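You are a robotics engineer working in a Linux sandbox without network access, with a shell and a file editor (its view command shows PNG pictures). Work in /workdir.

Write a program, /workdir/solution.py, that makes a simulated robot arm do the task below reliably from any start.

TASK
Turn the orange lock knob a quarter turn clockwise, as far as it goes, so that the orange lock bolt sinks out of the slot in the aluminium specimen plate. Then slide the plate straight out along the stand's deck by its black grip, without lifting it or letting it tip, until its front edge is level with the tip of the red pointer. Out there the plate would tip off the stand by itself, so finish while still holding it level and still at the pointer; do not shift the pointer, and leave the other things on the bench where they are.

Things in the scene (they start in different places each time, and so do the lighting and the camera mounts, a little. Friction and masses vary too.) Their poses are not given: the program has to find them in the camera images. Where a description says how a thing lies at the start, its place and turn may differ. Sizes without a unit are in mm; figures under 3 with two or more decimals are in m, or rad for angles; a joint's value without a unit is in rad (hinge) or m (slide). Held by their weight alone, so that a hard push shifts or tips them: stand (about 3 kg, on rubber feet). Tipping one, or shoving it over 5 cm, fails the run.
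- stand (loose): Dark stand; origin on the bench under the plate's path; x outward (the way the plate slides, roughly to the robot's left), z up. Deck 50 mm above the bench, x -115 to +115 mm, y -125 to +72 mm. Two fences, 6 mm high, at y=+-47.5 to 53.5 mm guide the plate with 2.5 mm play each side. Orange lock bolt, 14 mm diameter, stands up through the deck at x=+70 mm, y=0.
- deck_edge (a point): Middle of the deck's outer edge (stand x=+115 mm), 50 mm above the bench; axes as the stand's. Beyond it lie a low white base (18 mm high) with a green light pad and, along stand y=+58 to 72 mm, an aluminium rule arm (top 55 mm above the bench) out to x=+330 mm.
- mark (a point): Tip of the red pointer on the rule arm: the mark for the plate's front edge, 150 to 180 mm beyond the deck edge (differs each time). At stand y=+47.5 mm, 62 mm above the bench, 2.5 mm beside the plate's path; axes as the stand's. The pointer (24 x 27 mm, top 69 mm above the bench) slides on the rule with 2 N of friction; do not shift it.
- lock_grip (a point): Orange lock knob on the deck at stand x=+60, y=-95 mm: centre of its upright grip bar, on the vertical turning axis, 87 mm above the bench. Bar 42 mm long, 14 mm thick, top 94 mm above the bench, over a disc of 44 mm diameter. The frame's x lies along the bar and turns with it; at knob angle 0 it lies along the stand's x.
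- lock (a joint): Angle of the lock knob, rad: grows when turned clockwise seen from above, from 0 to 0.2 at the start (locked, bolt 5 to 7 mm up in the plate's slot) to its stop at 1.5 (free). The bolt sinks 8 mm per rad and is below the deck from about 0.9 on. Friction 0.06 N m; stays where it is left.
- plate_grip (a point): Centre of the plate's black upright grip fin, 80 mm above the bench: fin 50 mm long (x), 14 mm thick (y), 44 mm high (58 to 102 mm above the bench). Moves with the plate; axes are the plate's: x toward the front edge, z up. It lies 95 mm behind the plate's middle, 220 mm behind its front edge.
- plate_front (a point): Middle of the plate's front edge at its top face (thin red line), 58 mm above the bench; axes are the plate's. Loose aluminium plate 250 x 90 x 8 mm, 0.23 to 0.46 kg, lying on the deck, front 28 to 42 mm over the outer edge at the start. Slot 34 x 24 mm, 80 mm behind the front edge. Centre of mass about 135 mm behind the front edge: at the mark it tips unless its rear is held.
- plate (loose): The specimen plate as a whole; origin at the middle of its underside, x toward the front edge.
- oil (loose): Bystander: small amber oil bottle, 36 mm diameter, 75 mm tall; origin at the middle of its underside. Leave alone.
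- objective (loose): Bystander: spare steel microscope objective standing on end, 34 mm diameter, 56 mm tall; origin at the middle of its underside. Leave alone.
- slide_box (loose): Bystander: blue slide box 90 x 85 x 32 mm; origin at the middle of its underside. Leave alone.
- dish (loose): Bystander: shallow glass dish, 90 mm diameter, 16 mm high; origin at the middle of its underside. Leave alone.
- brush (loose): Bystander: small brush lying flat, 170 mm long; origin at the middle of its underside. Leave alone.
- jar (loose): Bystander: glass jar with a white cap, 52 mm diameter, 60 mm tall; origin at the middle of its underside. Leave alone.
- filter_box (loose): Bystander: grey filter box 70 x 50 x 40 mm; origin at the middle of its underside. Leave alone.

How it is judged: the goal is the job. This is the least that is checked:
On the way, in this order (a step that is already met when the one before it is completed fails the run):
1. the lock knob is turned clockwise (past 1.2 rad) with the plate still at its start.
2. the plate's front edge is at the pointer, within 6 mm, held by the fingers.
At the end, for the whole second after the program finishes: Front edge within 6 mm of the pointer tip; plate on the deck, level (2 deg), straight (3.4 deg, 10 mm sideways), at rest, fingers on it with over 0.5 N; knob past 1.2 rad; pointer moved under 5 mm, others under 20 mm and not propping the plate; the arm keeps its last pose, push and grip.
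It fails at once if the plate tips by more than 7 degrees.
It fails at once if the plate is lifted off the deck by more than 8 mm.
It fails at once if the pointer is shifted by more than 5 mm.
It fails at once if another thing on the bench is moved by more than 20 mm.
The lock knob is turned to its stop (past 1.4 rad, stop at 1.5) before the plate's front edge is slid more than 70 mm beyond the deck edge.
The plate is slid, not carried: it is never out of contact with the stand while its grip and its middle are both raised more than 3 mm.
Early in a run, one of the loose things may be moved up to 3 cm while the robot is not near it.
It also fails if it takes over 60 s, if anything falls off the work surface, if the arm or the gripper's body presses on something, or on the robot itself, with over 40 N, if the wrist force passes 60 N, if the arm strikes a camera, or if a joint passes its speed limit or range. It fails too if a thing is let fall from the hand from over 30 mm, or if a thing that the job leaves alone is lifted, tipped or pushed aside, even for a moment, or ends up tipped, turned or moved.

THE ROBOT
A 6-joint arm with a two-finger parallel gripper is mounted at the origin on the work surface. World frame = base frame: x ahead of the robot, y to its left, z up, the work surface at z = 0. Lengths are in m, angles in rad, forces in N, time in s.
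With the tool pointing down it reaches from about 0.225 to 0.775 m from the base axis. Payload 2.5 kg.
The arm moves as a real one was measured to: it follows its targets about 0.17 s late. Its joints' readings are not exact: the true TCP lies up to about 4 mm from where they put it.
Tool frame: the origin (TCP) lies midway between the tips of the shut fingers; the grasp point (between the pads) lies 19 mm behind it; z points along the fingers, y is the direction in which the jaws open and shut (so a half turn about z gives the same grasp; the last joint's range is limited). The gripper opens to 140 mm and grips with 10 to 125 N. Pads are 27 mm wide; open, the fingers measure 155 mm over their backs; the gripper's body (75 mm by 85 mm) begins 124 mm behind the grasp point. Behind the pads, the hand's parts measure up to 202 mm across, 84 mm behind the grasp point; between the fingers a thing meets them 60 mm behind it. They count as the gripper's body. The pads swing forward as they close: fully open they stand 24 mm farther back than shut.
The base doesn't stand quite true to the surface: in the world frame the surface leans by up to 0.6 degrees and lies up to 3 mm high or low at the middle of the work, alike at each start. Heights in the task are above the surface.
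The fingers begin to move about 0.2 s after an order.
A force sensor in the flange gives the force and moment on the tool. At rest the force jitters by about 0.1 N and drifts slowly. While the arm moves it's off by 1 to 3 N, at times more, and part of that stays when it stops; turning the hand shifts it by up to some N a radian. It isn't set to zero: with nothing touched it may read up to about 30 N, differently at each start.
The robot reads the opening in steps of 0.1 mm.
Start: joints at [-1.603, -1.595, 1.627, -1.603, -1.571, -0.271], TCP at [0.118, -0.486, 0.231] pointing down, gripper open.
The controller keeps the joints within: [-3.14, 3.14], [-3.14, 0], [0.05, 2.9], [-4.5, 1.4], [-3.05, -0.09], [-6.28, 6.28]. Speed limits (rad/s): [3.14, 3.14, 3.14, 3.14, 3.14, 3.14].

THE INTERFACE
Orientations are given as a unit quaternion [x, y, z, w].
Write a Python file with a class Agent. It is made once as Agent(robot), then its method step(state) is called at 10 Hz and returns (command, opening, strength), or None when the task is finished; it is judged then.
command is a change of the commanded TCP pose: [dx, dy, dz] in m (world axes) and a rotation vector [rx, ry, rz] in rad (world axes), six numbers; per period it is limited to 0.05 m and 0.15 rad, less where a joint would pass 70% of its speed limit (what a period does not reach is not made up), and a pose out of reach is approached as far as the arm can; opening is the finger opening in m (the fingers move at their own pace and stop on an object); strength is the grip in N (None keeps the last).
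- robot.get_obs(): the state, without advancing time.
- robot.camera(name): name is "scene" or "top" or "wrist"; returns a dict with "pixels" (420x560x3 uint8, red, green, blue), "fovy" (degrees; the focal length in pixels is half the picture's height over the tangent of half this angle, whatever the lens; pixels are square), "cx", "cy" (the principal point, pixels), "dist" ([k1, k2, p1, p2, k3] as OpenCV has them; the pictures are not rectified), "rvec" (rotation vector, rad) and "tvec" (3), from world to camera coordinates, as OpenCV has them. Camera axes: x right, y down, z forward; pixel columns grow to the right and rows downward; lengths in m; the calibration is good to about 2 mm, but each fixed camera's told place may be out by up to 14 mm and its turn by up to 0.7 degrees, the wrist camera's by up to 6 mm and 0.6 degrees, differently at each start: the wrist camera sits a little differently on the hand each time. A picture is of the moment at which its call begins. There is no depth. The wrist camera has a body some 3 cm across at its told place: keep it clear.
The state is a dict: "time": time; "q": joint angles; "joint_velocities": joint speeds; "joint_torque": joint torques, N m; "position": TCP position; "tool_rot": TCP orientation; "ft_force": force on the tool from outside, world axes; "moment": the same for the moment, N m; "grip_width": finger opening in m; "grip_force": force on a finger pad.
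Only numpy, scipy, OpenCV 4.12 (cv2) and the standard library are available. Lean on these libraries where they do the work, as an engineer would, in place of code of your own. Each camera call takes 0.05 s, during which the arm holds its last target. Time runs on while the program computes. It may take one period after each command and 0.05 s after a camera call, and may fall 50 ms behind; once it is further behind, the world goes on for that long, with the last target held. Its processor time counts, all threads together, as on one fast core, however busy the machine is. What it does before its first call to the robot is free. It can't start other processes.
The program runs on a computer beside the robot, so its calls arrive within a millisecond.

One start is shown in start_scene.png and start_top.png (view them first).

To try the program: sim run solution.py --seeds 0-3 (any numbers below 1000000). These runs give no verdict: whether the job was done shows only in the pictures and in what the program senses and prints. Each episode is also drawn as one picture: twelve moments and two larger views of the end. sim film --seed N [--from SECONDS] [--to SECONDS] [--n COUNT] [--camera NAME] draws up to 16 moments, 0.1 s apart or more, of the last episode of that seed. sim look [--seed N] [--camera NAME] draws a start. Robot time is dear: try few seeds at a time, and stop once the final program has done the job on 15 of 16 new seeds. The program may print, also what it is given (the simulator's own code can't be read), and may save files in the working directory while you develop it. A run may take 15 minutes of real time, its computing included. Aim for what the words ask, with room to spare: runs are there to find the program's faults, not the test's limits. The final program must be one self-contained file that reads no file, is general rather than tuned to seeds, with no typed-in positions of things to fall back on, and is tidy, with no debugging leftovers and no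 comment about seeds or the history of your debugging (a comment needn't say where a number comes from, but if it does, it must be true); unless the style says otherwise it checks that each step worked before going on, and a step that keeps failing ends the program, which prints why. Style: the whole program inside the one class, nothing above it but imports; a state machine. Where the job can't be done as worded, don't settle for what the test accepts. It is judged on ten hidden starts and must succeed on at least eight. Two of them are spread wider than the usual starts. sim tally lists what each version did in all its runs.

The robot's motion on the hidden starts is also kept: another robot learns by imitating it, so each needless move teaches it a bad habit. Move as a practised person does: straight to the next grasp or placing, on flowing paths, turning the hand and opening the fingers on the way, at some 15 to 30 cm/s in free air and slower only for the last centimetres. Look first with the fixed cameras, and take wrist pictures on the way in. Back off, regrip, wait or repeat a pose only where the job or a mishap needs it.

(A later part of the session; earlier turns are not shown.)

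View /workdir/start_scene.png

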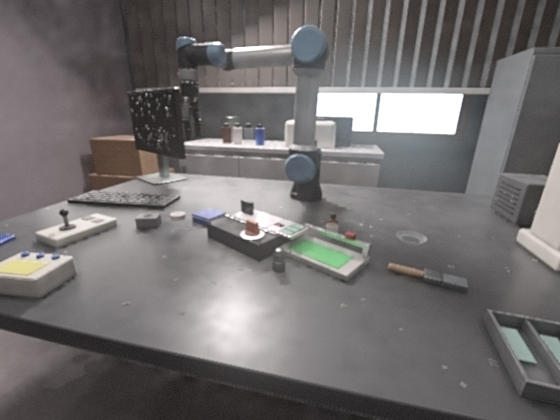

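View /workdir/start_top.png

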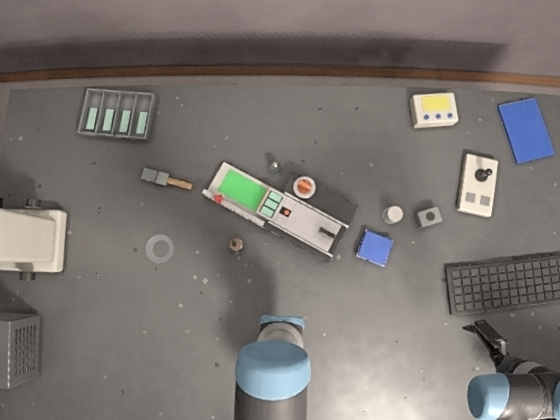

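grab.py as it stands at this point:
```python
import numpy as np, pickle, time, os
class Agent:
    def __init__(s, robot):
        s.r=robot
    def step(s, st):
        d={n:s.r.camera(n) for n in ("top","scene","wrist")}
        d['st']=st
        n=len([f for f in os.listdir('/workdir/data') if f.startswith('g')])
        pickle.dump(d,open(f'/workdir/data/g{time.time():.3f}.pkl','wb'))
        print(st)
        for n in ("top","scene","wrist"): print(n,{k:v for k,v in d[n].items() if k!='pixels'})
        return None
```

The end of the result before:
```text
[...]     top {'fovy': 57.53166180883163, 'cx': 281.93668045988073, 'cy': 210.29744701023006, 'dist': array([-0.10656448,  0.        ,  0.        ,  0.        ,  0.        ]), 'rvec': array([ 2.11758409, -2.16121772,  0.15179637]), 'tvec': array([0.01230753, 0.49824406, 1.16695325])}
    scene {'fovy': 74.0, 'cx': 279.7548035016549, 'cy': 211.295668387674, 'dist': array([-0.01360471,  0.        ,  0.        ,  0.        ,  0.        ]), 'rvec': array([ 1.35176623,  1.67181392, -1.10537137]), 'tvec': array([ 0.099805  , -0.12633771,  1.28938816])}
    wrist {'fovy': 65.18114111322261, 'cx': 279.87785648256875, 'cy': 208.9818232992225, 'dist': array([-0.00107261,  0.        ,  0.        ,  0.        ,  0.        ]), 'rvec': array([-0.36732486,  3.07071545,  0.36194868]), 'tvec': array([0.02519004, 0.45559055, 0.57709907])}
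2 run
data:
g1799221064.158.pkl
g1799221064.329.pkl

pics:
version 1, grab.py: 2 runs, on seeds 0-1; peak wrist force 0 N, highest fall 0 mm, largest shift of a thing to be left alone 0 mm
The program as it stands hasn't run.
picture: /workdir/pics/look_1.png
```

```bash
cd /workdir; sed -i '/print/d' grab.py; sim run grab.py --seeds 2-11 >/dev/null; cat > v.py <<'E'
import pickle,glob,cv2,numpy as np
from scipy.spatial.transform import Rotation as R
fs=sorted(glob.glob('data/g*.pkl')); print(len(fs))
T=[];S=[]
for f in fs:
    d=pickle.load(open(f,'rb'))
    T.append(cv2.resize(d['top']['pixels'][110:310,150:410,::-1],None,fx=2,fy=2,interpolation=cv2.INTER_CUBIC))
    S.append(cv2.resize(d['scene']['pixels'][180:310,160:420,::-1],None,fx=2,fy=2,interpolation=cv2.INTER_CUBIC))
g=lambda L:np.vstack([np.hstack(L[i:i+3]) for i in range(0,12,3)])
cv2.imwrite('pics/T.png',g(T));cv2.imwrite('pics/S.png',g(S))
cv2.imwrite('pics/W.png',d['wrist']['pixels'][...,::-1])
for n in ('top','scene','wrist'):
    c=d[n];Rc=R.from_rotvec(c['rvec']).as_matrix();p=-Rc.T@c['tvec'];print(n,p,Rc.T.round(3))
Rt=R.from_quat(d['st']['tool_rot']).as_matrix()
print(Rt.round(3),Rt.T@(p-d['st']['position']),(Rt.T@Rc.T).round(3))
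E
python3 v.py
```

View /workdir/pics/T.png

View /workdir/pics/S.png

View /workdir/pics/W.png

```text
12
top [ 0.32484893 -0.01709425  1.24223988] [[-0.004 -0.99   0.139]
 [-1.     0.006  0.014]
 [-0.015 -0.139 -0.99 ]]
scene [1.22153705 0.18640973 0.40146672] [[-0.26   0.38  -0.888]
 [ 0.966  0.102 -0.239]
 [-0.001 -0.919 -0.394]]
wrist [ 0.16067352 -0.55505171  0.45535152] [[-0.972 -0.229 -0.055]
 [-0.236  0.945  0.226]
 [ 0.     0.233 -0.973]]
[[ 0.237 -0.972 -0.   ]
 [-0.972 -0.237 -0.   ]
 [ 0.     0.    -1.   ]] [ 0.07729798 -0.02481835 -0.22415258] [[-0.001 -0.973 -0.233]
 [ 1.    -0.001 -0.   ]
 [-0.    -0.233  0.973]]
```

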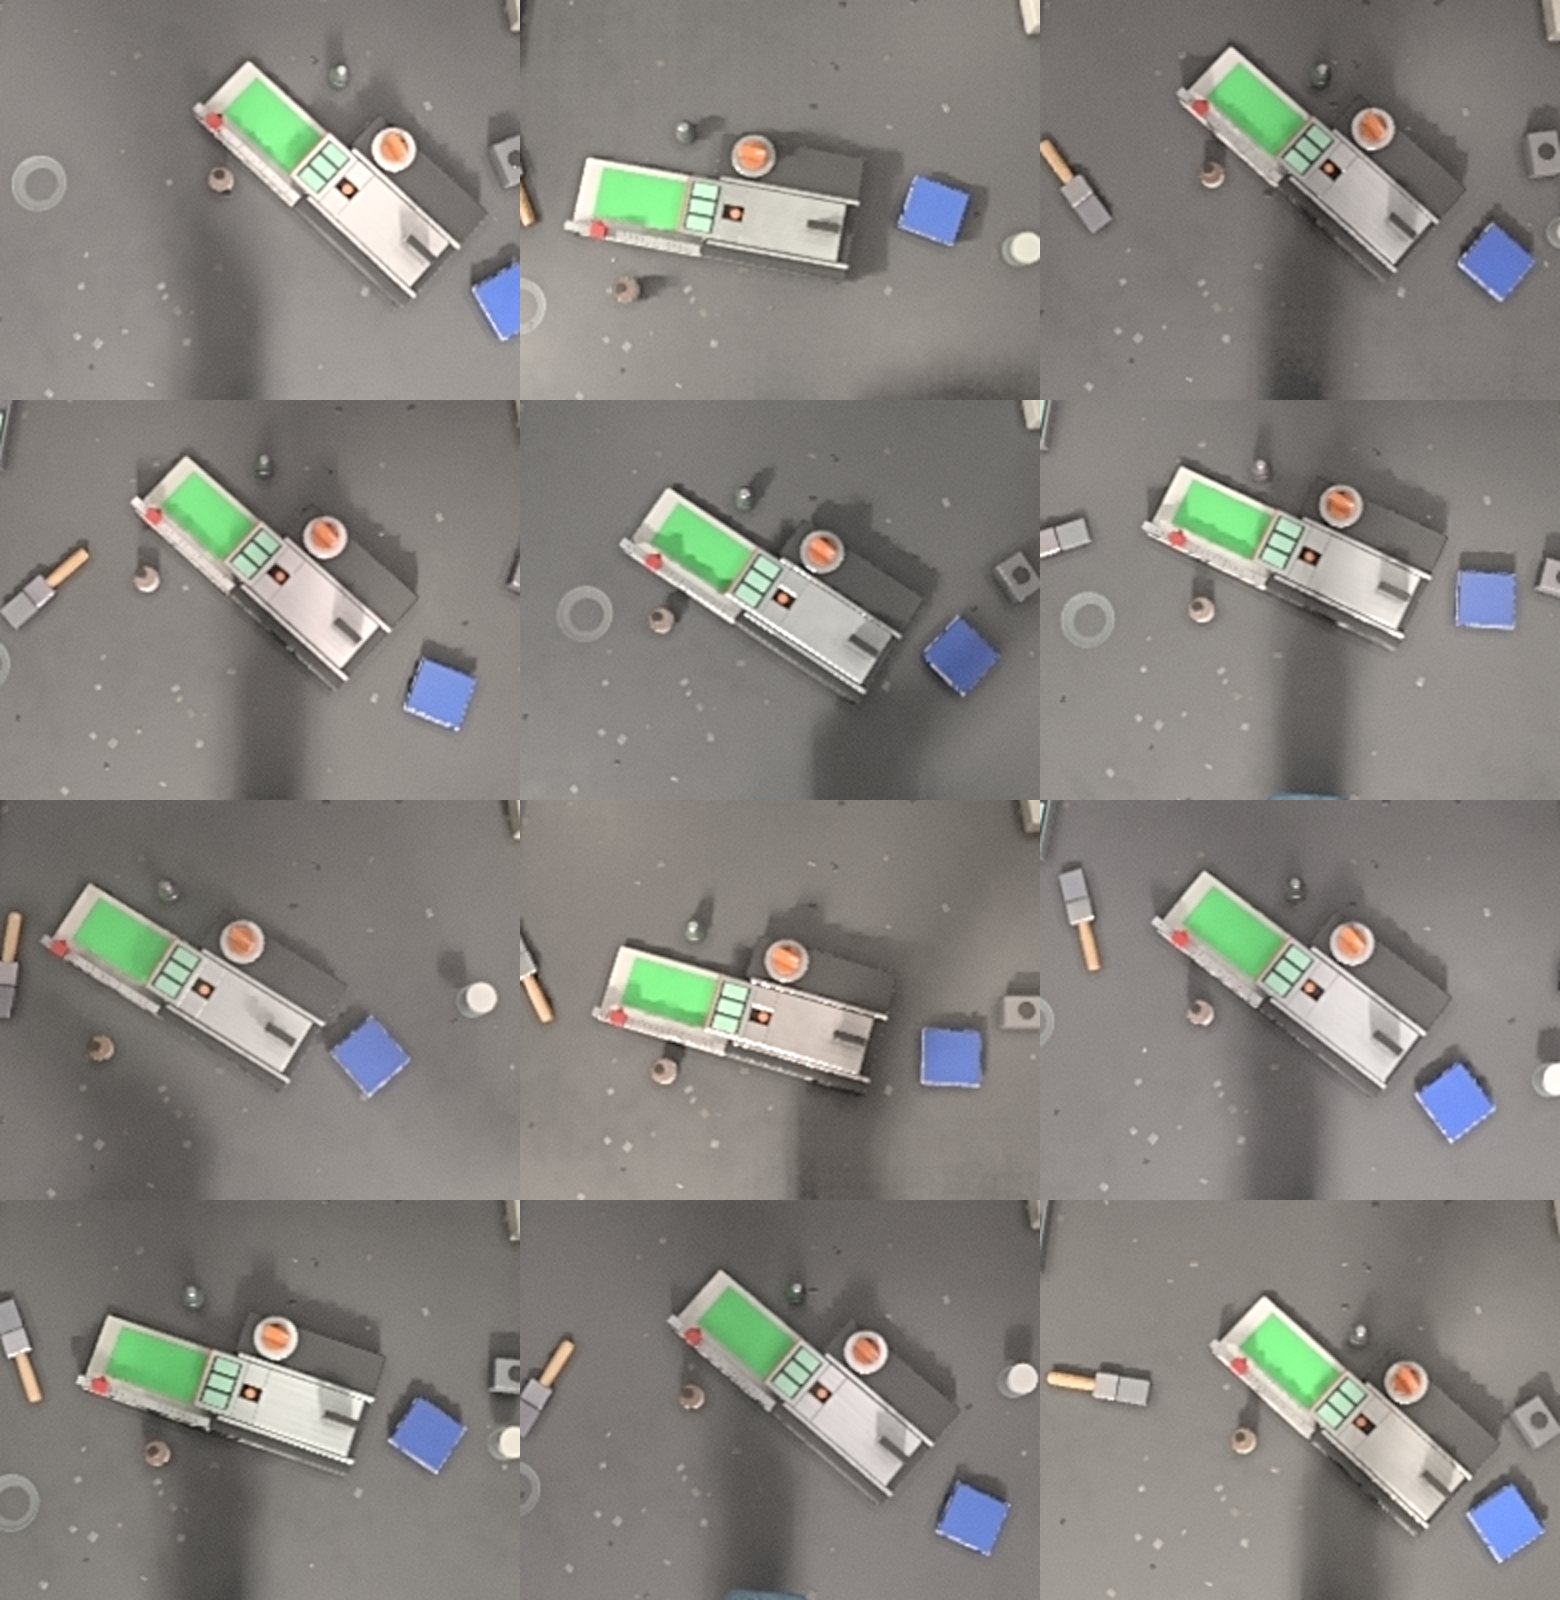

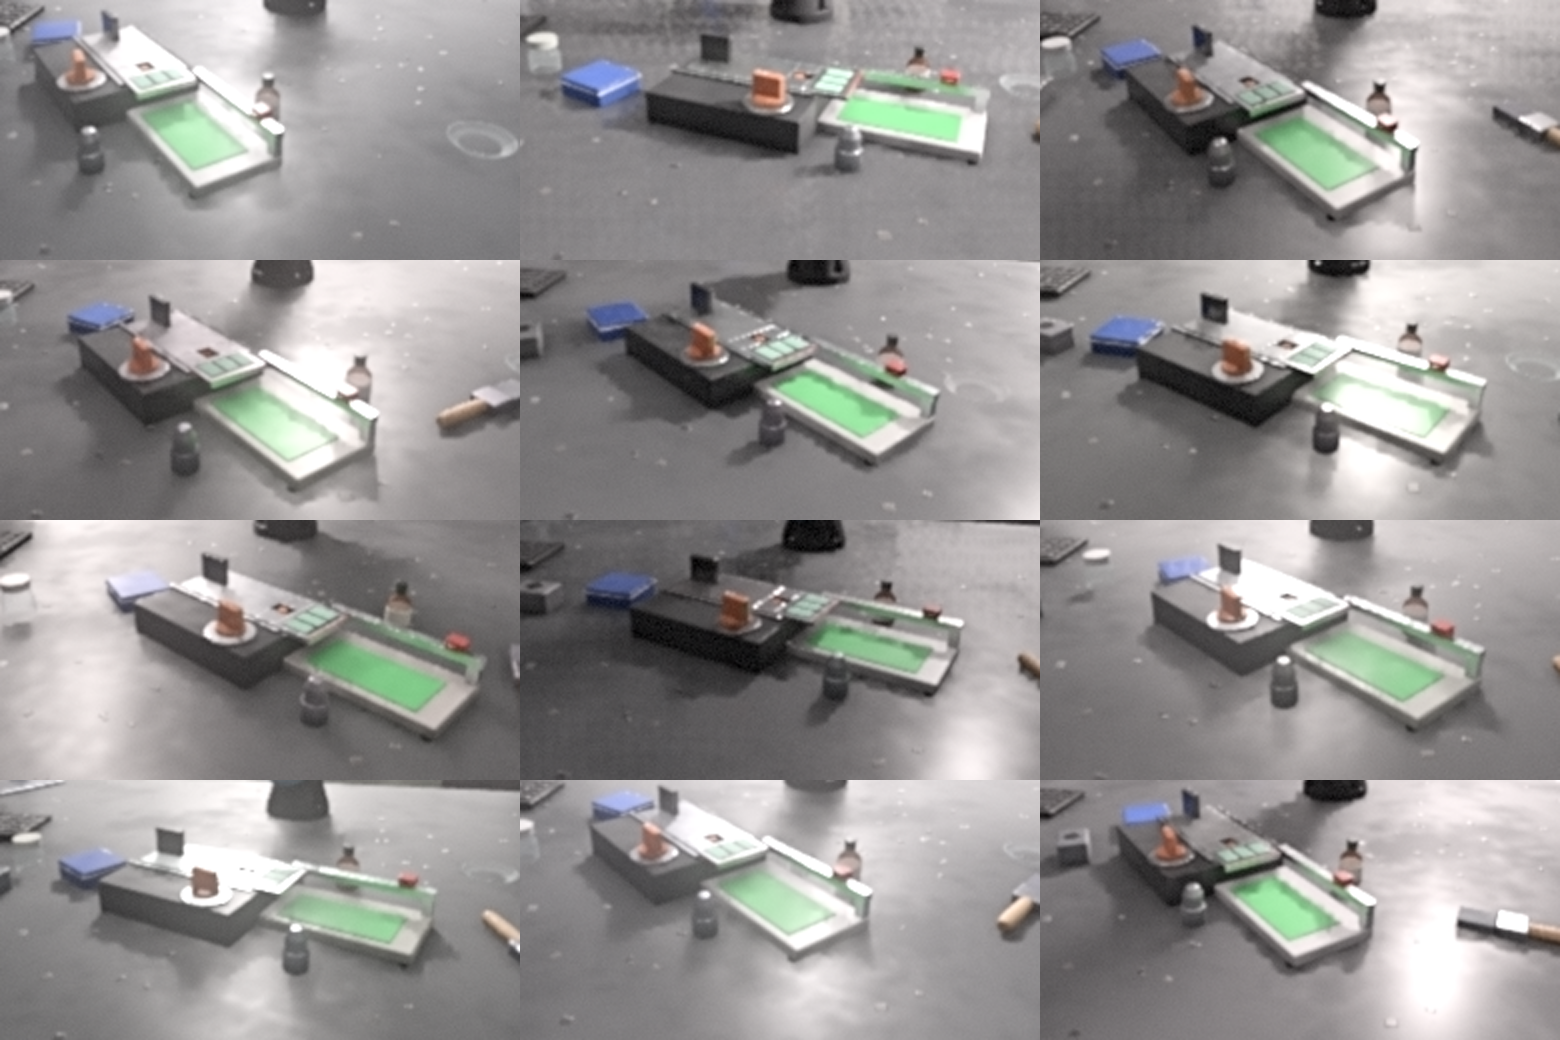

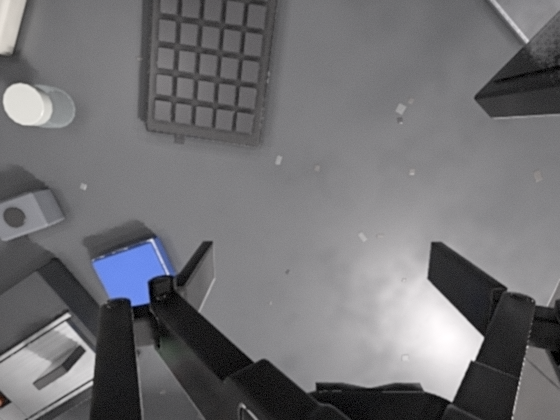

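```bash
cd /workdir; cat > v2.py <<'E'
import pickle,glob,cv2,numpy as np
from scipy.spatial.transform import Rotation as R
def back(c,uv,z):
    f=210/np.tan(np.radians(c['fovy'])/2);K=np.array([[f,0,c['cx']],[0,f,c['cy']],[0,0,1]])
    n=cv2.undistortPoints(np.array(uv,float).reshape(-1,1,2),K,c['dist']).reshape(-1,2)
    Rc=R.from_rotvec(c['rvec']).as_matrix();o=-Rc.T@c['tvec']
    d=np.c_[n,np.ones(len(n))]@Rc
    return o+d*((z-o[2])/d[:,2])[:,None]
if __name__=='__main__':
  for f in sorted(glob.glob('data/g*.pkl')):
    c=pickle.load(open(f,'rb'))['top'];im=c['pixels'];h=cv2.cvtColor(im,cv2.COLOR_RGB2HSV)
    print(f)
    for nm,m,z in (('g',(h[...,0]>45)&(h[...,0]<80)&(h[...,1]>90)&(h[...,2]>80),.018),('o',((h[...,0]<22)|(h[...,0]>168))&(h[...,1]>90)&(h[...,2]>90),.07)):
        n,l,s,ce=cv2.connectedComponentsWithStats(m.astype(np.uint8))
        for i in range(1,n):
            p=back(c,ce[i],z)[0]
            if s[i,4]>4 and .2<p[0]<.85 and abs(p[1])<.5: print('  ',nm,s[i,4],p[:2].round(3),np.median(im[l==i],0),np.median(h[l==i],0))
E
python3 v2.py
```

```text
data/g1799221064.158.pkl
   g 903 [ 0.637 -0.036] [138. 241. 146.] [ 62. 109. 241.]
   o 49 [0.633 0.053] [196. 109. 102.] [  2. 123. 196.]
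   o 130 [ 0.589 -0.221] [237.  164.  124.5] [ 11. 120. 237.]
   o 5 [0.568 0.494] [122.  97.  76.] [ 13.  92. 122.]
   o 11 [ 0.529 -0.15 ] [138.  98.  75.] [ 11. 110. 138.]
data/g1799221064.329.pkl
   g 848 [0.511 0.235] [143. 251. 150.] [ 62. 110. 251.]
   o 147 [0.567 0.049] [238. 159. 119.] [ 11. 124. 238.]
   o 31 [0.496 0.403] [159. 128.  95.] [ 15.  96. 159.]
   o 23 [0.478 0.076] [134.  98.  79.] [ 11.  97. 134.]
   o 54 [0.456 0.288] [225. 128. 121.] [  2. 117. 225.]
data/g1799221082.192.pkl
   g 922 [0.672 0.062] [114. 207. 122.] [ 63. 116. 207.]
   o 46 [0.661 0.147] [175.   93.5  88. ] [  2. 125. 175.]
   o 133 [ 0.633 -0.124] [183. 123.  92.] [ 10. 130. 183.]
   o 37 [0.576 0.372] [200. 163. 127.] [ 15.  93. 200.]
   o 9 [ 0.564 -0.051] [136. 100.  82.] [ 10.  98. 136.]
data/g1799221083.691.pkl
   g 815 [0.646 0.094] [128. 227. 135.] [ 62. 112. 227.]
   o 48 [0.634 0.174] [207.5 118.  111. ] [  2.  121.5 207.5]
   o 131 [ 0.603 -0.092] [208. 136. 106.] [  9. 130. 208.]
   o 12 [0.566 0.306] [121.  97.  76.] [ 14.   95.5 121. ]
   o 30 [ 0.537 -0.024] [133.  93.  77.] [  9. 102. 133.]
data/g1799221083.710.pkl
   g 929 [0.588 0.112] [125. 226. 135.] [ 63. 116. 226.]
   o 137 [ 0.569 -0.077] [214. 142. 111.] [  9. 127. 214.]
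   o 45 [0.558 0.18 ] [195. 106. 100.] [  2. 123. 195.]
   o 24 [ 0.496 -0.017] [159.5 117.   98.5] [  9.   97.  159.5]
data/g1799221083.894.pkl
   g 886 [0.621 0.137] [134. 236. 143.] [ 63. 112. 236.]
   o 135 [ 0.638 -0.053] [189. 124.  95.] [ 10. 130. 189.]
   o 44 [0.578 0.2  ] [209.5 114.5 108. ] [  2.  124.  209.5]
   o 12 [ 0.553 -0.007] [136.  102.   84.5] [ 10.  96. 136.]
data/g1799221087.185.pkl
   g 850 [0.606 0.205] [114.  200.5 119. ] [ 62.  111.  200.5]
   o 136 [0.6   0.012] [193.5 132.5 103. ] [ 10.  122.  193.5]
   o 58 [0.582 0.293] [171.  96.  90.] [  2.  116.5 171. ]
   o 16 [0.52  0.068] [113.   82.5  66.5] [ 11. 102. 113.]
data/g1799221088.905.pkl
   g 874 [0.546 0.175] [140. 246. 146.] [ 62. 111. 246.]
   o 147 [ 0.584 -0.014] [239. 162. 122.] [ 10. 124. 239.]
   o 21 [0.528 0.36 ] [125.  97.  74.] [ 14.  99. 125.]
   o 48 [0.501 0.247] [212.5 115.5 108. ] [  2.  122.5 212.5]
   o 34 [0.494 0.022] [174.  128.  103.5] [ 10.5 102.5 174. ]
data/g1799221088.931.pkl
   g 939 [0.615 0.12 ] [118. 213. 127.] [ 63. 116. 213.]
   o 131 [ 0.594 -0.067] [228. 155. 118.] [ 10. 123. 228.]
   o 47 [0.591 0.197] [211. 108. 104.] [  1. 128. 211.]
   o 16 [ 0.521 -0.006] [128.   96.5  81.5] [ 10.  99. 128.]
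data/g1799221089.114.pkl
   g 984 [0.563 0.139] [104. 193. 111.] [ 62. 118. 193.]
   o 132 [ 0.603 -0.048] [222. 152. 113.] [ 11. 131. 222.]
   o 51 [0.521 0.22 ] [198. 103.  95.] [  2. 128. 198.]
   o 16 [ 0.515 -0.011] [113.   81.   62.5] [ 11. 110. 113.]
data/g1799221091.680.pkl
   g 872 [0.595 0.041] [104. 187. 110.] [ 62. 113. 187.]
   o 47 [0.578 0.121] [167.  94.  89.] [  2. 119. 167.]
   o 121 [ 0.561 -0.147] [198. 133. 104.] [  9. 126. 198.]
   o 7 [ 0.493 -0.074] [124.  90.  76.] [  9.  99. 124.]
   o 6 [ 0.494 -0.086] [130.  95.  80.] [  9.   99.5 130. ]
data/g1799221093.011.pkl
   g 943 [0.563 0.025] [140. 248. 148.] [ 62. 112. 248.]
   o 46 [0.547 0.101] [202.5 111.5 104.5] [  2.  124.  202.5]
   o 140 [ 0.522 -0.158] [190. 128. 102.] [  9. 129. 190.]
   o 5 [0.538 0.379] [120.  96.  72.] [ 15. 102. 120.]
   o 11 [0.533 0.351] [116.  90.  66.] [ 15. 106. 116.]
   o 25 [ 0.458 -0.087] [151. 112.  92.] [ 10.  98. 151.]
```

```bash
cd /workdir; cat > explore.py <<'E'
import numpy as np, pickle, time, cv2
from scipy.spatial.transform import Rotation as R
def back(c,uv,z):
    f=210/np.tan(np.radians(c['fovy'])/2);K=np.array([[f,0,c['cx']],[0,f,c['cy']],[0,0,1]])
    n=cv2.undistortPoints(np.array(uv,float).reshape(-1,1,2),K,c['dist']).reshape(-1,2)
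    Rc=R.from_rotvec(c['rvec']).as_matrix();o=-Rc.T@c['tvec']
    d=np.c_[n,np.ones(len(n))]@Rc
    return o+d*((z-o[2])/d[:,2])[:,None]
class Agent:
    def __init__(s, robot):
        s.r=robot; s.log=[]; s.g=None
    def step(s, st):
        if s.g is None: s.g=s.run(st)
        s.st=st; s.e={'st':st}; s.log.append(s.e)
        try: return next(s.g)
        except StopIteration:
            pickle.dump(s.log,open(f'/workdir/data/e{time.time():.3f}.pkl','wb'))
    def run(s,st):
        c=s.e['top']=s.r.camera('top');h=cv2.cvtColor(c['pixels'],cv2.COLOR_RGB2HSV)
        def blobs(m,z):
            n,l,ss,ce=cv2.connectedComponentsWithStats(m.astype(np.uint8))
            return [(ss[i,4],back(c,ce[i],z)[0][:2]) for i in np.argsort(-ss[1:,4])+1]
        g=blobs((h[...,0]>45)&(h[...,0]<80)&(h[...,1]>90),.018)[0][1]
        k=[p for a,p in blobs((h[...,0]<15)&(h[...,0]>5)&(h[...,1]>100)&(h[...,2]>90),.09) if np.linalg.norm(p-g)<.22][0]
        d=g-k; yaw=np.arctan2(d[1],d[0])-np.arctan2(.095,.165)
        Rz=R.from_euler('z',yaw).as_matrix()[:2,:2]
        fin=k+Rz@[-.13,.095]
        Rt=R.from_quat(st['tool_rot']).as_matrix()
        cur=np.r_[st['position'],np.arctan2(Rt[1,0],Rt[0,0])]
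        for goal,n,op in ((np.r_[k,.17,yaw],24,.05),(np.r_[k,.11,yaw],6,.05),(np.r_[k,.11,yaw],4,.05),(np.r_[k,.11,yaw-1.45],10,.014),(np.r_[k,.11,yaw-1.45],4,.05),(np.r_[fin,.14,yaw],12,.05),(np.r_[fin,.14,yaw],4,.05),(np.r_[fin+Rz@[.13,0],.14,yaw],8,.014),(np.r_[fin+Rz@[.13,0],.14,yaw],4,.014)):
            a=cur.copy()
            for i in range(1,n+1):
                u=i/n; p=a+(goal-a)*(3*u*u-2*u**3); d=p-cur; cur=p
                s.e['wrist']=s.r.camera('wrist'); s.e['st2']=s.r.get_obs(); s.e['cmd']=p
                yield np.r_[d[:3],0,0,d[3]],op,40
        s.e['top']=s.r.camera('top');s.e['scene']=s.r.camera('scene')
E
sim run explore.py --seeds 2-3; cat > v3.py <<'E'
import pickle,glob,cv2,numpy as np
from scipy.spatial.transform import Rotation as R
np.set_printoptions(precision=4,suppress=True,linewidth=200)
L=pickle.load(open(sorted(glob.glob('data/e*.pkl'))[0],'rb'))
for i,e in enumerate(L[:-1]):
    c=e['wrist'];Rc=R.from_rotvec(c['rvec']).as_matrix();p=-Rc.T@c['tvec'];st=e['st'];Rt=R.from_quat(st['tool_rot']).as_matrix()
    print(i,round(st['time'],3),round(e['st2']['time'],3),e['cmd'],st['position'],round(np.arctan2(Rt[1,0],Rt[0,0]),3),Rt.T@(p-st['position']),st['ft_force'].round(1),st['moment'][2].round(3),round(st['grip_width'],4))
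I=[L[i]['wrist']['pixels'][...,::-1] for i in (14,18,21,25,33,39,47,53,57,63,69,75)]
cv2.imwrite('pics/W.png',np.vstack([np.hstack(I[i:i+3]) for i in range(0,12,3)]))
cv2.imwrite('pics/T.png',np.hstack([L[-1][n]['pixels'][...,::-1] for n in ('top','scene')]))
E
python3 v3.py
```

View /workdir/pics/W.png

View /workdir/pics/T.png

```text
seed 2: ran (12.85 s)
  peaks (forces smoothed over 0.04 s; joint_speed as a share of its limit): {'wrist_N': 1.5, 'joint_speed': 0.41}
seed 3: ran (12.9 s, 0.05 s of it while the program computed)
  peaks (forces smoothed over 0.04 s; joint_speed as a share of its limit): {'wrist_N': 1.61, 'joint_speed': 0.42}
seed 2 drawn, picture: /workdir/pics/film_14_2.png
seed 3 drawn, picture: /workdir/pics/film_14_3.png
2 run
0 0.0 0.1 [ 0.1209 -0.4836  0.2309 -1.3196] [ 0.1183 -0.4858  0.2312] -1.332 [ 0.0773 -0.0248 -0.2241] [2.8 0.3 0.8] 0.03 0.14
1 0.2 0.25 [ 0.1284 -0.4773  0.23   -1.2838] [ 0.1185 -0.4856  0.2312] -1.331 [ 0.0773 -0.0248 -0.2241] [ 2.5 -0.3  1.4] 0.017 0.14
2 0.35 0.4 [ 0.1404 -0.4672  0.2286 -1.2268] [ 0.1208 -0.4837  0.2309] -1.32 [ 0.0773 -0.0248 -0.2241] [ 2.2 -0.8 -0.2] 0.019 0.1301
3 0.5 0.55 [ 0.1565 -0.4537  0.2267 -1.1507] [ 0.1274 -0.4782  0.23  ] -1.289 [ 0.0773 -0.0248 -0.2241] [ 1.2 -2.4  0.3] 0.01 0.0926
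4 0.65 0.7 [ 0.1761 -0.4371  0.2243 -1.0575] [ 0.1384 -0.4691  0.2288] -1.237 [ 0.0773 -0.0248 -0.2241] [ 1.5 -0.8  0.3] 0.019 0.0551
5 0.8 0.85 [ 0.1988 -0.418   0.2216 -0.9495] [ 0.1535 -0.4565  0.2271] -1.165 [ 0.0773 -0.0248 -0.2242] [ 1.3 -0.6 -0.6] 0.023 0.0501
6 0.95 1.0 [ 0.2243 -0.3966  0.2186 -0.8288] [ 0.1723 -0.4408  0.2249] -1.077 [ 0.0773 -0.0248 -0.2241] [ 1.4 -0.7  0.1] 0.012 0.0501
7 1.1 1.15 [ 0.2519 -0.3733  0.2153 -0.6974] [ 0.1944 -0.4224  0.2223] -0.972 [ 0.0773 -0.0248 -0.2241] [ 1.5 -0.6  0.3] 0.017 0.0501
8 1.25 1.3 [ 0.2814 -0.3485  0.2118 -0.5575] [ 0.2192 -0.4016  0.2193] -0.855 [ 0.0773 -0.0248 -0.2241] [ 0.2 -1.1  0.6] 0.005 0.0501
9 1.4 1.45 [ 0.3122 -0.3225  0.2082 -0.4112] [ 0.2464 -0.3789  0.2161] -0.726 [ 0.0773 -0.0248 -0.2241] [ 0.9 -1.4 -0.2] -0.01 0.0501
10 1.55 1.6 [ 0.3439 -0.2959  0.2044 -0.2607] [ 0.2754 -0.3546  0.2127] -0.589 [ 0.0773 -0.0248 -0.2241] [ 0.9 -2.2  0.1] 0.009 0.0501
11 1.7 1.75 [ 0.376  -0.2688  0.2006 -0.1081] [ 0.3058 -0.3291  0.209 ] -0.444 [ 0.0773 -0.0248 -0.2241] [ 0.6 -0.9  1.8] 0.005 0.0501
12 1.85 1.9 [ 0.4082 -0.2417  0.1968  0.0446] [ 0.3372 -0.3027  0.2053] -0.296 [ 0.0773 -0.0248 -0.2241] [ 0.2 -2.3  0.7] -0.003 0.0501
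13 2.0 2.05 [ 0.4399 -0.215   0.193   0.1951] [ 0.3691 -0.2759  0.2016] -0.146 [ 0.0773 -0.0248 -0.2241] [-0.5 -0.7  1.3] -0.014 0.0501
14 2.15 2.2 [ 0.4707 -0.1891  0.1894  0.3413] [ 0.4011 -0.2489  0.1978] 0.004 [ 0.0773 -0.0248 -0.2241] [-0.8 -0.8  1.2] -0.019 0.0501
15 2.3 2.35 [ 0.5001 -0.1643  0.1859  0.4812] [ 0.4328 -0.2222  0.1941] 0.154 [ 0.0773 -0.0248 -0.2241] [ 1.1 -1.4  0.1] -0.008 0.0501
16 2.45 2.5 [ 0.5278 -0.141   0.1826  0.6126] [ 0.4637 -0.1961  0.1904] 0.3 [ 0.0773 -0.0248 -0.2241] [-0.5 -1.6  0.4] -0.009 0.0501
17 2.6 2.65 [ 0.5532 -0.1196  0.1796  0.7334] [ 0.4933 -0.171   0.1869] 0.441 [ 0.0773 -0.0248 -0.2242] [ 0.3 -0.8 -0.8] -0.008 0.0501
18 2.75 2.8 [ 0.576  -0.1004  0.1769  0.8414] [ 0.5213 -0.1473  0.1836] 0.574 [ 0.0773 -0.0248 -0.2241] [ 0.4 -1.2  0.1] -0.007 0.0501
19 2.9 2.95 [ 0.5956 -0.0839  0.1745  0.9345] [ 0.5472 -0.1254  0.1805] 0.697 [ 0.0773 -0.0248 -0.2241] [-0.3 -1.1 -1. ] -0.019 0.0501
20 3.05 3.1 [ 0.6116 -0.0704  0.1726  1.0107] [ 0.5704 -0.1057  0.1777] 0.808 [ 0.0773 -0.0248 -0.2242] [-0.5 -1.8  0.4] -0.016 0.0501
21 3.2 3.25 [ 0.6237 -0.0603  0.1712  1.0677] [ 0.5907 -0.0885  0.1752] 0.904 [ 0.0773 -0.0248 -0.2241] [ 0.5 -1.2  0.2] -0.005 0.0501
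22 3.35 3.4 [ 0.6312 -0.0539  0.1703  1.1034] [ 0.6074 -0.0742  0.1732] 0.984 [ 0.0773 -0.0248 -0.2241] [ 0.3 -1.4 -0.5] 0.0 0.0501
23 3.5 3.55 [ 0.6338 -0.0518  0.17    1.1158] [ 0.6203 -0.0633  0.1716] 1.045 [ 0.0773 -0.0248 -0.2241] [ 0.5 -1.8 -0.1] -0.006 0.0501
24 3.65 3.7 [ 0.6338 -0.0518  0.1656  1.1158] [ 0.6288 -0.056   0.1706] 1.085 [ 0.0773 -0.0248 -0.2241] [ 0.6 -1.8  0.4] -0.005 0.0501
25 3.8 3.85 [ 0.6338 -0.0518  0.1544  1.1158] [ 0.6327 -0.0527  0.1698] 1.104 [ 0.0773 -0.0248 -0.2241] [ 1.  -0.6  0.5] -0.003 0.0501
26 3.95 4.0 [ 0.6338 -0.0518  0.14    1.1158] [ 0.6337 -0.0519  0.1658] 1.109 [ 0.0773 -0.0248 -0.2241] [ 1.1 -0.5  1.1] -0.009 0.0501
27 4.1 4.15 [ 0.6338 -0.0518  0.1256  1.1158] [ 0.6339 -0.0518  0.1564] 1.109 [ 0.0773 -0.0248 -0.2241] [ 0.4 -1.   2.1] -0.008 0.0501
28 4.25 4.3 [ 0.6338 -0.0518  0.1144  1.1158] [ 0.6339 -0.0518  0.1431] 1.11 [ 0.0773 -0.0248 -0.2241] [ 1.  -0.8  1.1] -0.003 0.0501
29 4.4 4.45 [ 0.6338 -0.0518  0.11    1.1158] [ 0.6338 -0.0518  0.1291] 1.11 [ 0.0773 -0.0248 -0.2241] [ 0.8 -1.3  1.3] -0.017 0.0501
30 4.55 4.6 [ 0.6338 -0.0518  0.11    1.1158] [ 0.6337 -0.0517  0.1176] 1.11 [ 0.0773 -0.0248 -0.2241] [ 0.9 -0.8  0.5] -0.011 0.0501
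31 4.7 4.75 [ 0.6338 -0.0518  0.11    1.1158] [ 0.6337 -0.0517  0.1117] 1.11 [ 0.0773 -0.0248 -0.2241] [ 0.6 -0.4  0.8] -0.004 0.0501
32 4.85 4.9 [ 0.6338 -0.0518  0.11    1.1158] [ 0.6338 -0.0517  0.1103] 1.11 [ 0.0773 -0.0248 -0.2241] [ 0.3 -0.2  0.5] 0.0 0.0501
33 5.0 5.05 [ 0.6338 -0.0518  0.11    1.1158] [ 0.6338 -0.0517  0.11  ] 1.11 [ 0.0773 -0.0248 -0.2241] [ 0.2 -0.4  0.2] 0.002 0.0501
34 5.15 5.2 [ 0.6338 -0.0518  0.11    1.0752] [ 0.6338 -0.0518  0.11  ] 1.11 [ 0.0773 -0.0248 -0.2241] [ 0.5 -0.4  0.3] -0.011 0.0501
35 5.3 5.35 [ 0.6338 -0.0518  0.11    0.965 ] [ 0.6338 -0.0518  0.11  ] 1.106 [ 0.0773 -0.0248 -0.2242] [ 0.5 -0.5  0.4] -0.011 0.0501
36 5.45 5.5 [ 0.6338 -0.0518  0.11    0.8026] [ 0.6338 -0.0517  0.11  ] 1.069 [ 0.0773 -0.0248 -0.2241] [ 1.6 -1.   1. ] -0.024 0.04
37 5.6 5.65 [ 0.6338 -0.0518  0.11    0.6054] [ 0.6338 -0.0518  0.11  ] 0.976 [ 0.0773 -0.0248 -0.2241] [ 1.2 -1.1  0.3] -0.001 0.0141
38 5.75 5.8 [ 0.6338 -0.0518  0.11    0.3908] [ 0.6338 -0.0517  0.11  ] 0.84 [ 0.0773 -0.0248 -0.2241] [ 1.5 -0.4  1.2] -0.025 0.014
39 5.9 5.95 [ 0.6338 -0.0518  0.11    0.1762] [ 0.6338 -0.0518  0.11  ] 0.693 [ 0.0773 -0.0248 -0.2241] [-0.   0.1  0.3] 0.007 0.014
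40 6.05 6.1 [ 0.6338 -0.0518  0.11   -0.021 ] [ 0.6338 -0.0518  0.11  ] 0.543 [ 0.0773 -0.0248 -0.2241] [ 0.7 -0.3  1.3] 0.018 0.014
41 6.2 6.25 [ 0.6338 -0.0518  0.11   -0.1834] [ 0.6338 -0.0518  0.11  ] 0.394 [ 0.0773 -0.0248 -0.2241] [ 1.  -1.2  0.9] -0.019 0.014
42 6.35 6.4 [ 0.6338 -0.0518  0.11   -0.2936] [ 0.6338 -0.0518  0.11  ] 0.244 [ 0.0773 -0.0248 -0.2241] [ 0.8  1.1 -0.3] -0.005 0.014
43 6.5 6.55 [ 0.6338 -0.0518  0.11   -0.3342] [ 0.6338 -0.0518  0.11  ] 0.097 [ 0.0773 -0.0248 -0.2241] [1.1 0.4 0.8] -0.004 0.014
44 6.65 6.7 [ 0.6338 -0.0518  0.11   -0.3342] [ 0.6338 -0.0518  0.11  ] -0.017 [ 0.0773 -0.0248 -0.2241] [1.6 0.8 0.9] 0.005 0.014
45 6.8 6.85 [ 0.6338 -0.0518  0.11   -0.3342] [ 0.6338 -0.0518  0.11  ] -0.074 [ 0.0773 -0.0248 -0.2241] [ 1.2 -0.3  0.4] -0.006 0.014
46 6.95 7.0 [ 0.6338 -0.0518  0.11   -0.3342] [ 0.6338 -0.0518  0.11  ] -0.089 [ 0.0773 -0.0248 -0.2241] [0.8 0.4 0.2] 0.0 0.024
47 7.1 7.15 [ 0.6338 -0.0518  0.11   -0.3342] [ 0.6338 -0.0518  0.11  ] -0.091 [ 0.0773 -0.0248 -0.2241] [0.8 0.1 0.7] -0.015 0.0499
48 7.25 7.3 [ 0.631  -0.0532  0.1106 -0.3056] [ 0.6338 -0.0518  0.11  ] -0.092 [ 0.0773 -0.0248 -0.2241] [ 1.4 -0.2  0.4] -0.008 0.0501
49 7.4 7.45 [ 0.6232 -0.0573  0.1122 -0.2268] [ 0.6335 -0.0519  0.11  ] -0.089 [ 0.0773 -0.0248 -0.2242] [1.3 0.1 0.1] 0.008 0.0501
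50 7.55 7.6 [ 0.6115 -0.0635  0.1147 -0.1076] [ 0.631  -0.0532  0.1105] -0.064 [ 0.0773 -0.0248 -0.2241] [ 2.5  0.3 -0.8] -0.011 0.0501
51 7.7 7.75 [ 0.5969 -0.0712  0.1178  0.0418] [ 0.6244 -0.0567  0.112 ] 0.004 [ 0.0773 -0.0248 -0.2241] [ 2.3  0.1 -0. ] -0.005 0.0501
52 7.85 7.9 [ 0.5802 -0.08    0.1213  0.2113] [ 0.6137 -0.0624  0.1143] 0.113 [ 0.0773 -0.0248 -0.2242] [ 2.  -0.7  0.5] -0.009 0.0501
53 8.0 8.05 [ 0.5626 -0.0893  0.125   0.3908] [ 0.5999 -0.0697  0.1172] 0.252 [ 0.0773 -0.0248 -0.2241] [ 1.5  0.4 -0.1] -0.013 0.0501
54 8.15 8.2 [ 0.5449 -0.0986  0.1287  0.5704] [ 0.5839 -0.0782  0.1207] 0.4 [ 0.0773 -0.0248 -0.2242] [ 2.5  0.4 -0.1] -0.012 0.0501
55 8.3 8.35 [ 0.5283 -0.1073  0.1322  0.7399] [ 0.5666 -0.0874  0.1243] 0.549 [ 0.0773 -0.0248 -0.2241] [1.1 0.3 1.5] -0.011 0.0501
56 8.45 8.5 [ 0.5136 -0.1151  0.1353  0.8893] [ 0.5491 -0.0966  0.128 ] 0.699 [ 0.0773 -0.0248 -0.2241] [ 1.6 -0.2 -0.1] -0.005 0.0501
57 8.6 8.65 [ 0.5019 -0.1212  0.1378  1.0084] [ 0.5324 -0.1054  0.1315] 0.849 [ 0.0773 -0.0248 -0.2241] [2.  0.1 0.3] -0.013 0.0501
58 8.75 8.8 [ 0.4941 -0.1253  0.1394  1.0873] [ 0.5174 -0.1133  0.1347] 0.996 [ 0.0773 -0.0248 -0.2242] [ 1.3 -0.1 -0.5] 0.001 0.0501
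59 8.9 8.95 [ 0.4913 -0.1268  0.14    1.1158] [ 0.5052 -0.1197  0.1372] 1.119 [ 0.0773 -0.0248 -0.2241] [ 1.3 -1.1 -0.5] -0.006 0.0501
60 9.05 9.1 [ 0.4913 -0.1268  0.14    1.1158] [ 0.4966 -0.1241  0.139 ] 1.205 [ 0.0773 -0.0248 -0.2241] [ 0.9 -0.1 -0.8] -0.02 0.0501
61 9.2 9.25 [ 0.4913 -0.1268  0.14    1.1158] [ 0.4926 -0.1262  0.1398] 1.247 [ 0.0773 -0.0248 -0.2241] [ 0.7 -1.2 -0.3] -0.015 0.0501
62 9.35 9.4 [ 0.4913 -0.1268  0.14    1.1158] [ 0.4916 -0.1267  0.14  ] 1.257 [ 0.0773 -0.0248 -0.2241] [ 0.4 -0.7  0.1] -0.004 0.0501
63 9.5 9.55 [ 0.4913 -0.1268  0.14    1.1158] [ 0.4914 -0.1268  0.14  ] 1.259 [ 0.0773 -0.0248 -0.2241] [ 0.9 -1.1  0.2] -0.015 0.0501
64 9.65 9.7 [ 0.4938 -0.1218  0.14    1.1158] [ 0.4913 -0.1268  0.14  ] 1.26 [ 0.0773 -0.0248 -0.2241] [ 1.  -1.1 -0.4] -0.027 0.0501
65 9.8 9.85 [ 0.5003 -0.1085  0.14    1.1158] [ 0.4916 -0.1263  0.14  ] 1.26 [ 0.0773 -0.0248 -0.2242] [ 0.7 -1.4  0.1] -0.012 0.0501
66 9.95 10.0 [ 0.5094 -0.0898  0.14    1.1158] [ 0.4937 -0.122   0.14  ] 1.26 [ 0.0773 -0.0248 -0.2241] [ 0.6 -2.4  0.8] -0.01 0.04
67 10.1 10.15 [ 0.5199 -0.0684  0.14    1.1158] [ 0.4993 -0.1107  0.14  ] 1.26 [ 0.0773 -0.0248 -0.2241] [ 1.1 -1.9 -0.2] -0.01 0.0141
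68 10.25 10.3 [ 0.5304 -0.047   0.14    1.1158] [ 0.5077 -0.0937  0.14  ] 1.26 [ 0.0773 -0.0248 -0.2241] [ 0.2 -3.3 -0.4] -0.002 0.014
69 10.4 10.45 [ 0.5395 -0.0283  0.14    1.1158] [ 0.5178 -0.0733  0.14  ] 1.26 [ 0.0773 -0.0248 -0.2241] [ 0.1 -1.3 -0.6] -0.011 0.014
70 10.55 10.6 [ 0.546  -0.015   0.14    1.1158] [ 0.5281 -0.0523  0.14  ] 1.26 [ 0.0773 -0.0248 -0.2241] [ 0.4 -1.6 -0. ] -0.01 0.014
71 10.7 10.75 [ 0.5485 -0.01    0.14    1.1158] [ 0.5373 -0.0333  0.14  ] 1.26 [ 0.0773 -0.0248 -0.2241] [ 1.1 -2.  -0.1] -0.033 0.014
72 10.85 10.9 [ 0.5485 -0.01    0.14    1.1158] [ 0.5441 -0.0191  0.1401] 1.26 [ 0.0773 -0.0248 -0.2241] [ 1.4 -0.6  0. ] -0.004 0.014
73 11.0 11.05 [ 0.5485 -0.01    0.14    1.1158] [ 0.5475 -0.0121  0.14  ] 1.26 [ 0.0773 -0.0248 -0.2241] [ 1.6 -1.3 -0.1] -0.019 0.014
74 11.15 11.2 [ 0.5485 -0.01    0.14    1.1158] [ 0.5483 -0.0103  0.14  ] 1.26 [ 0.0773 -0.0248 -0.2241] [ 1.2 -1.9  0.1] -0.011 0.014
75 11.3 11.35 [ 0.5485 -0.01    0.14    1.1158] [ 0.5484 -0.0101  0.14  ] 1.26 [ 0.0773 -0.0248 -0.2241] [ 0.8 -1.8 -0.4] -0.01 0.014
```

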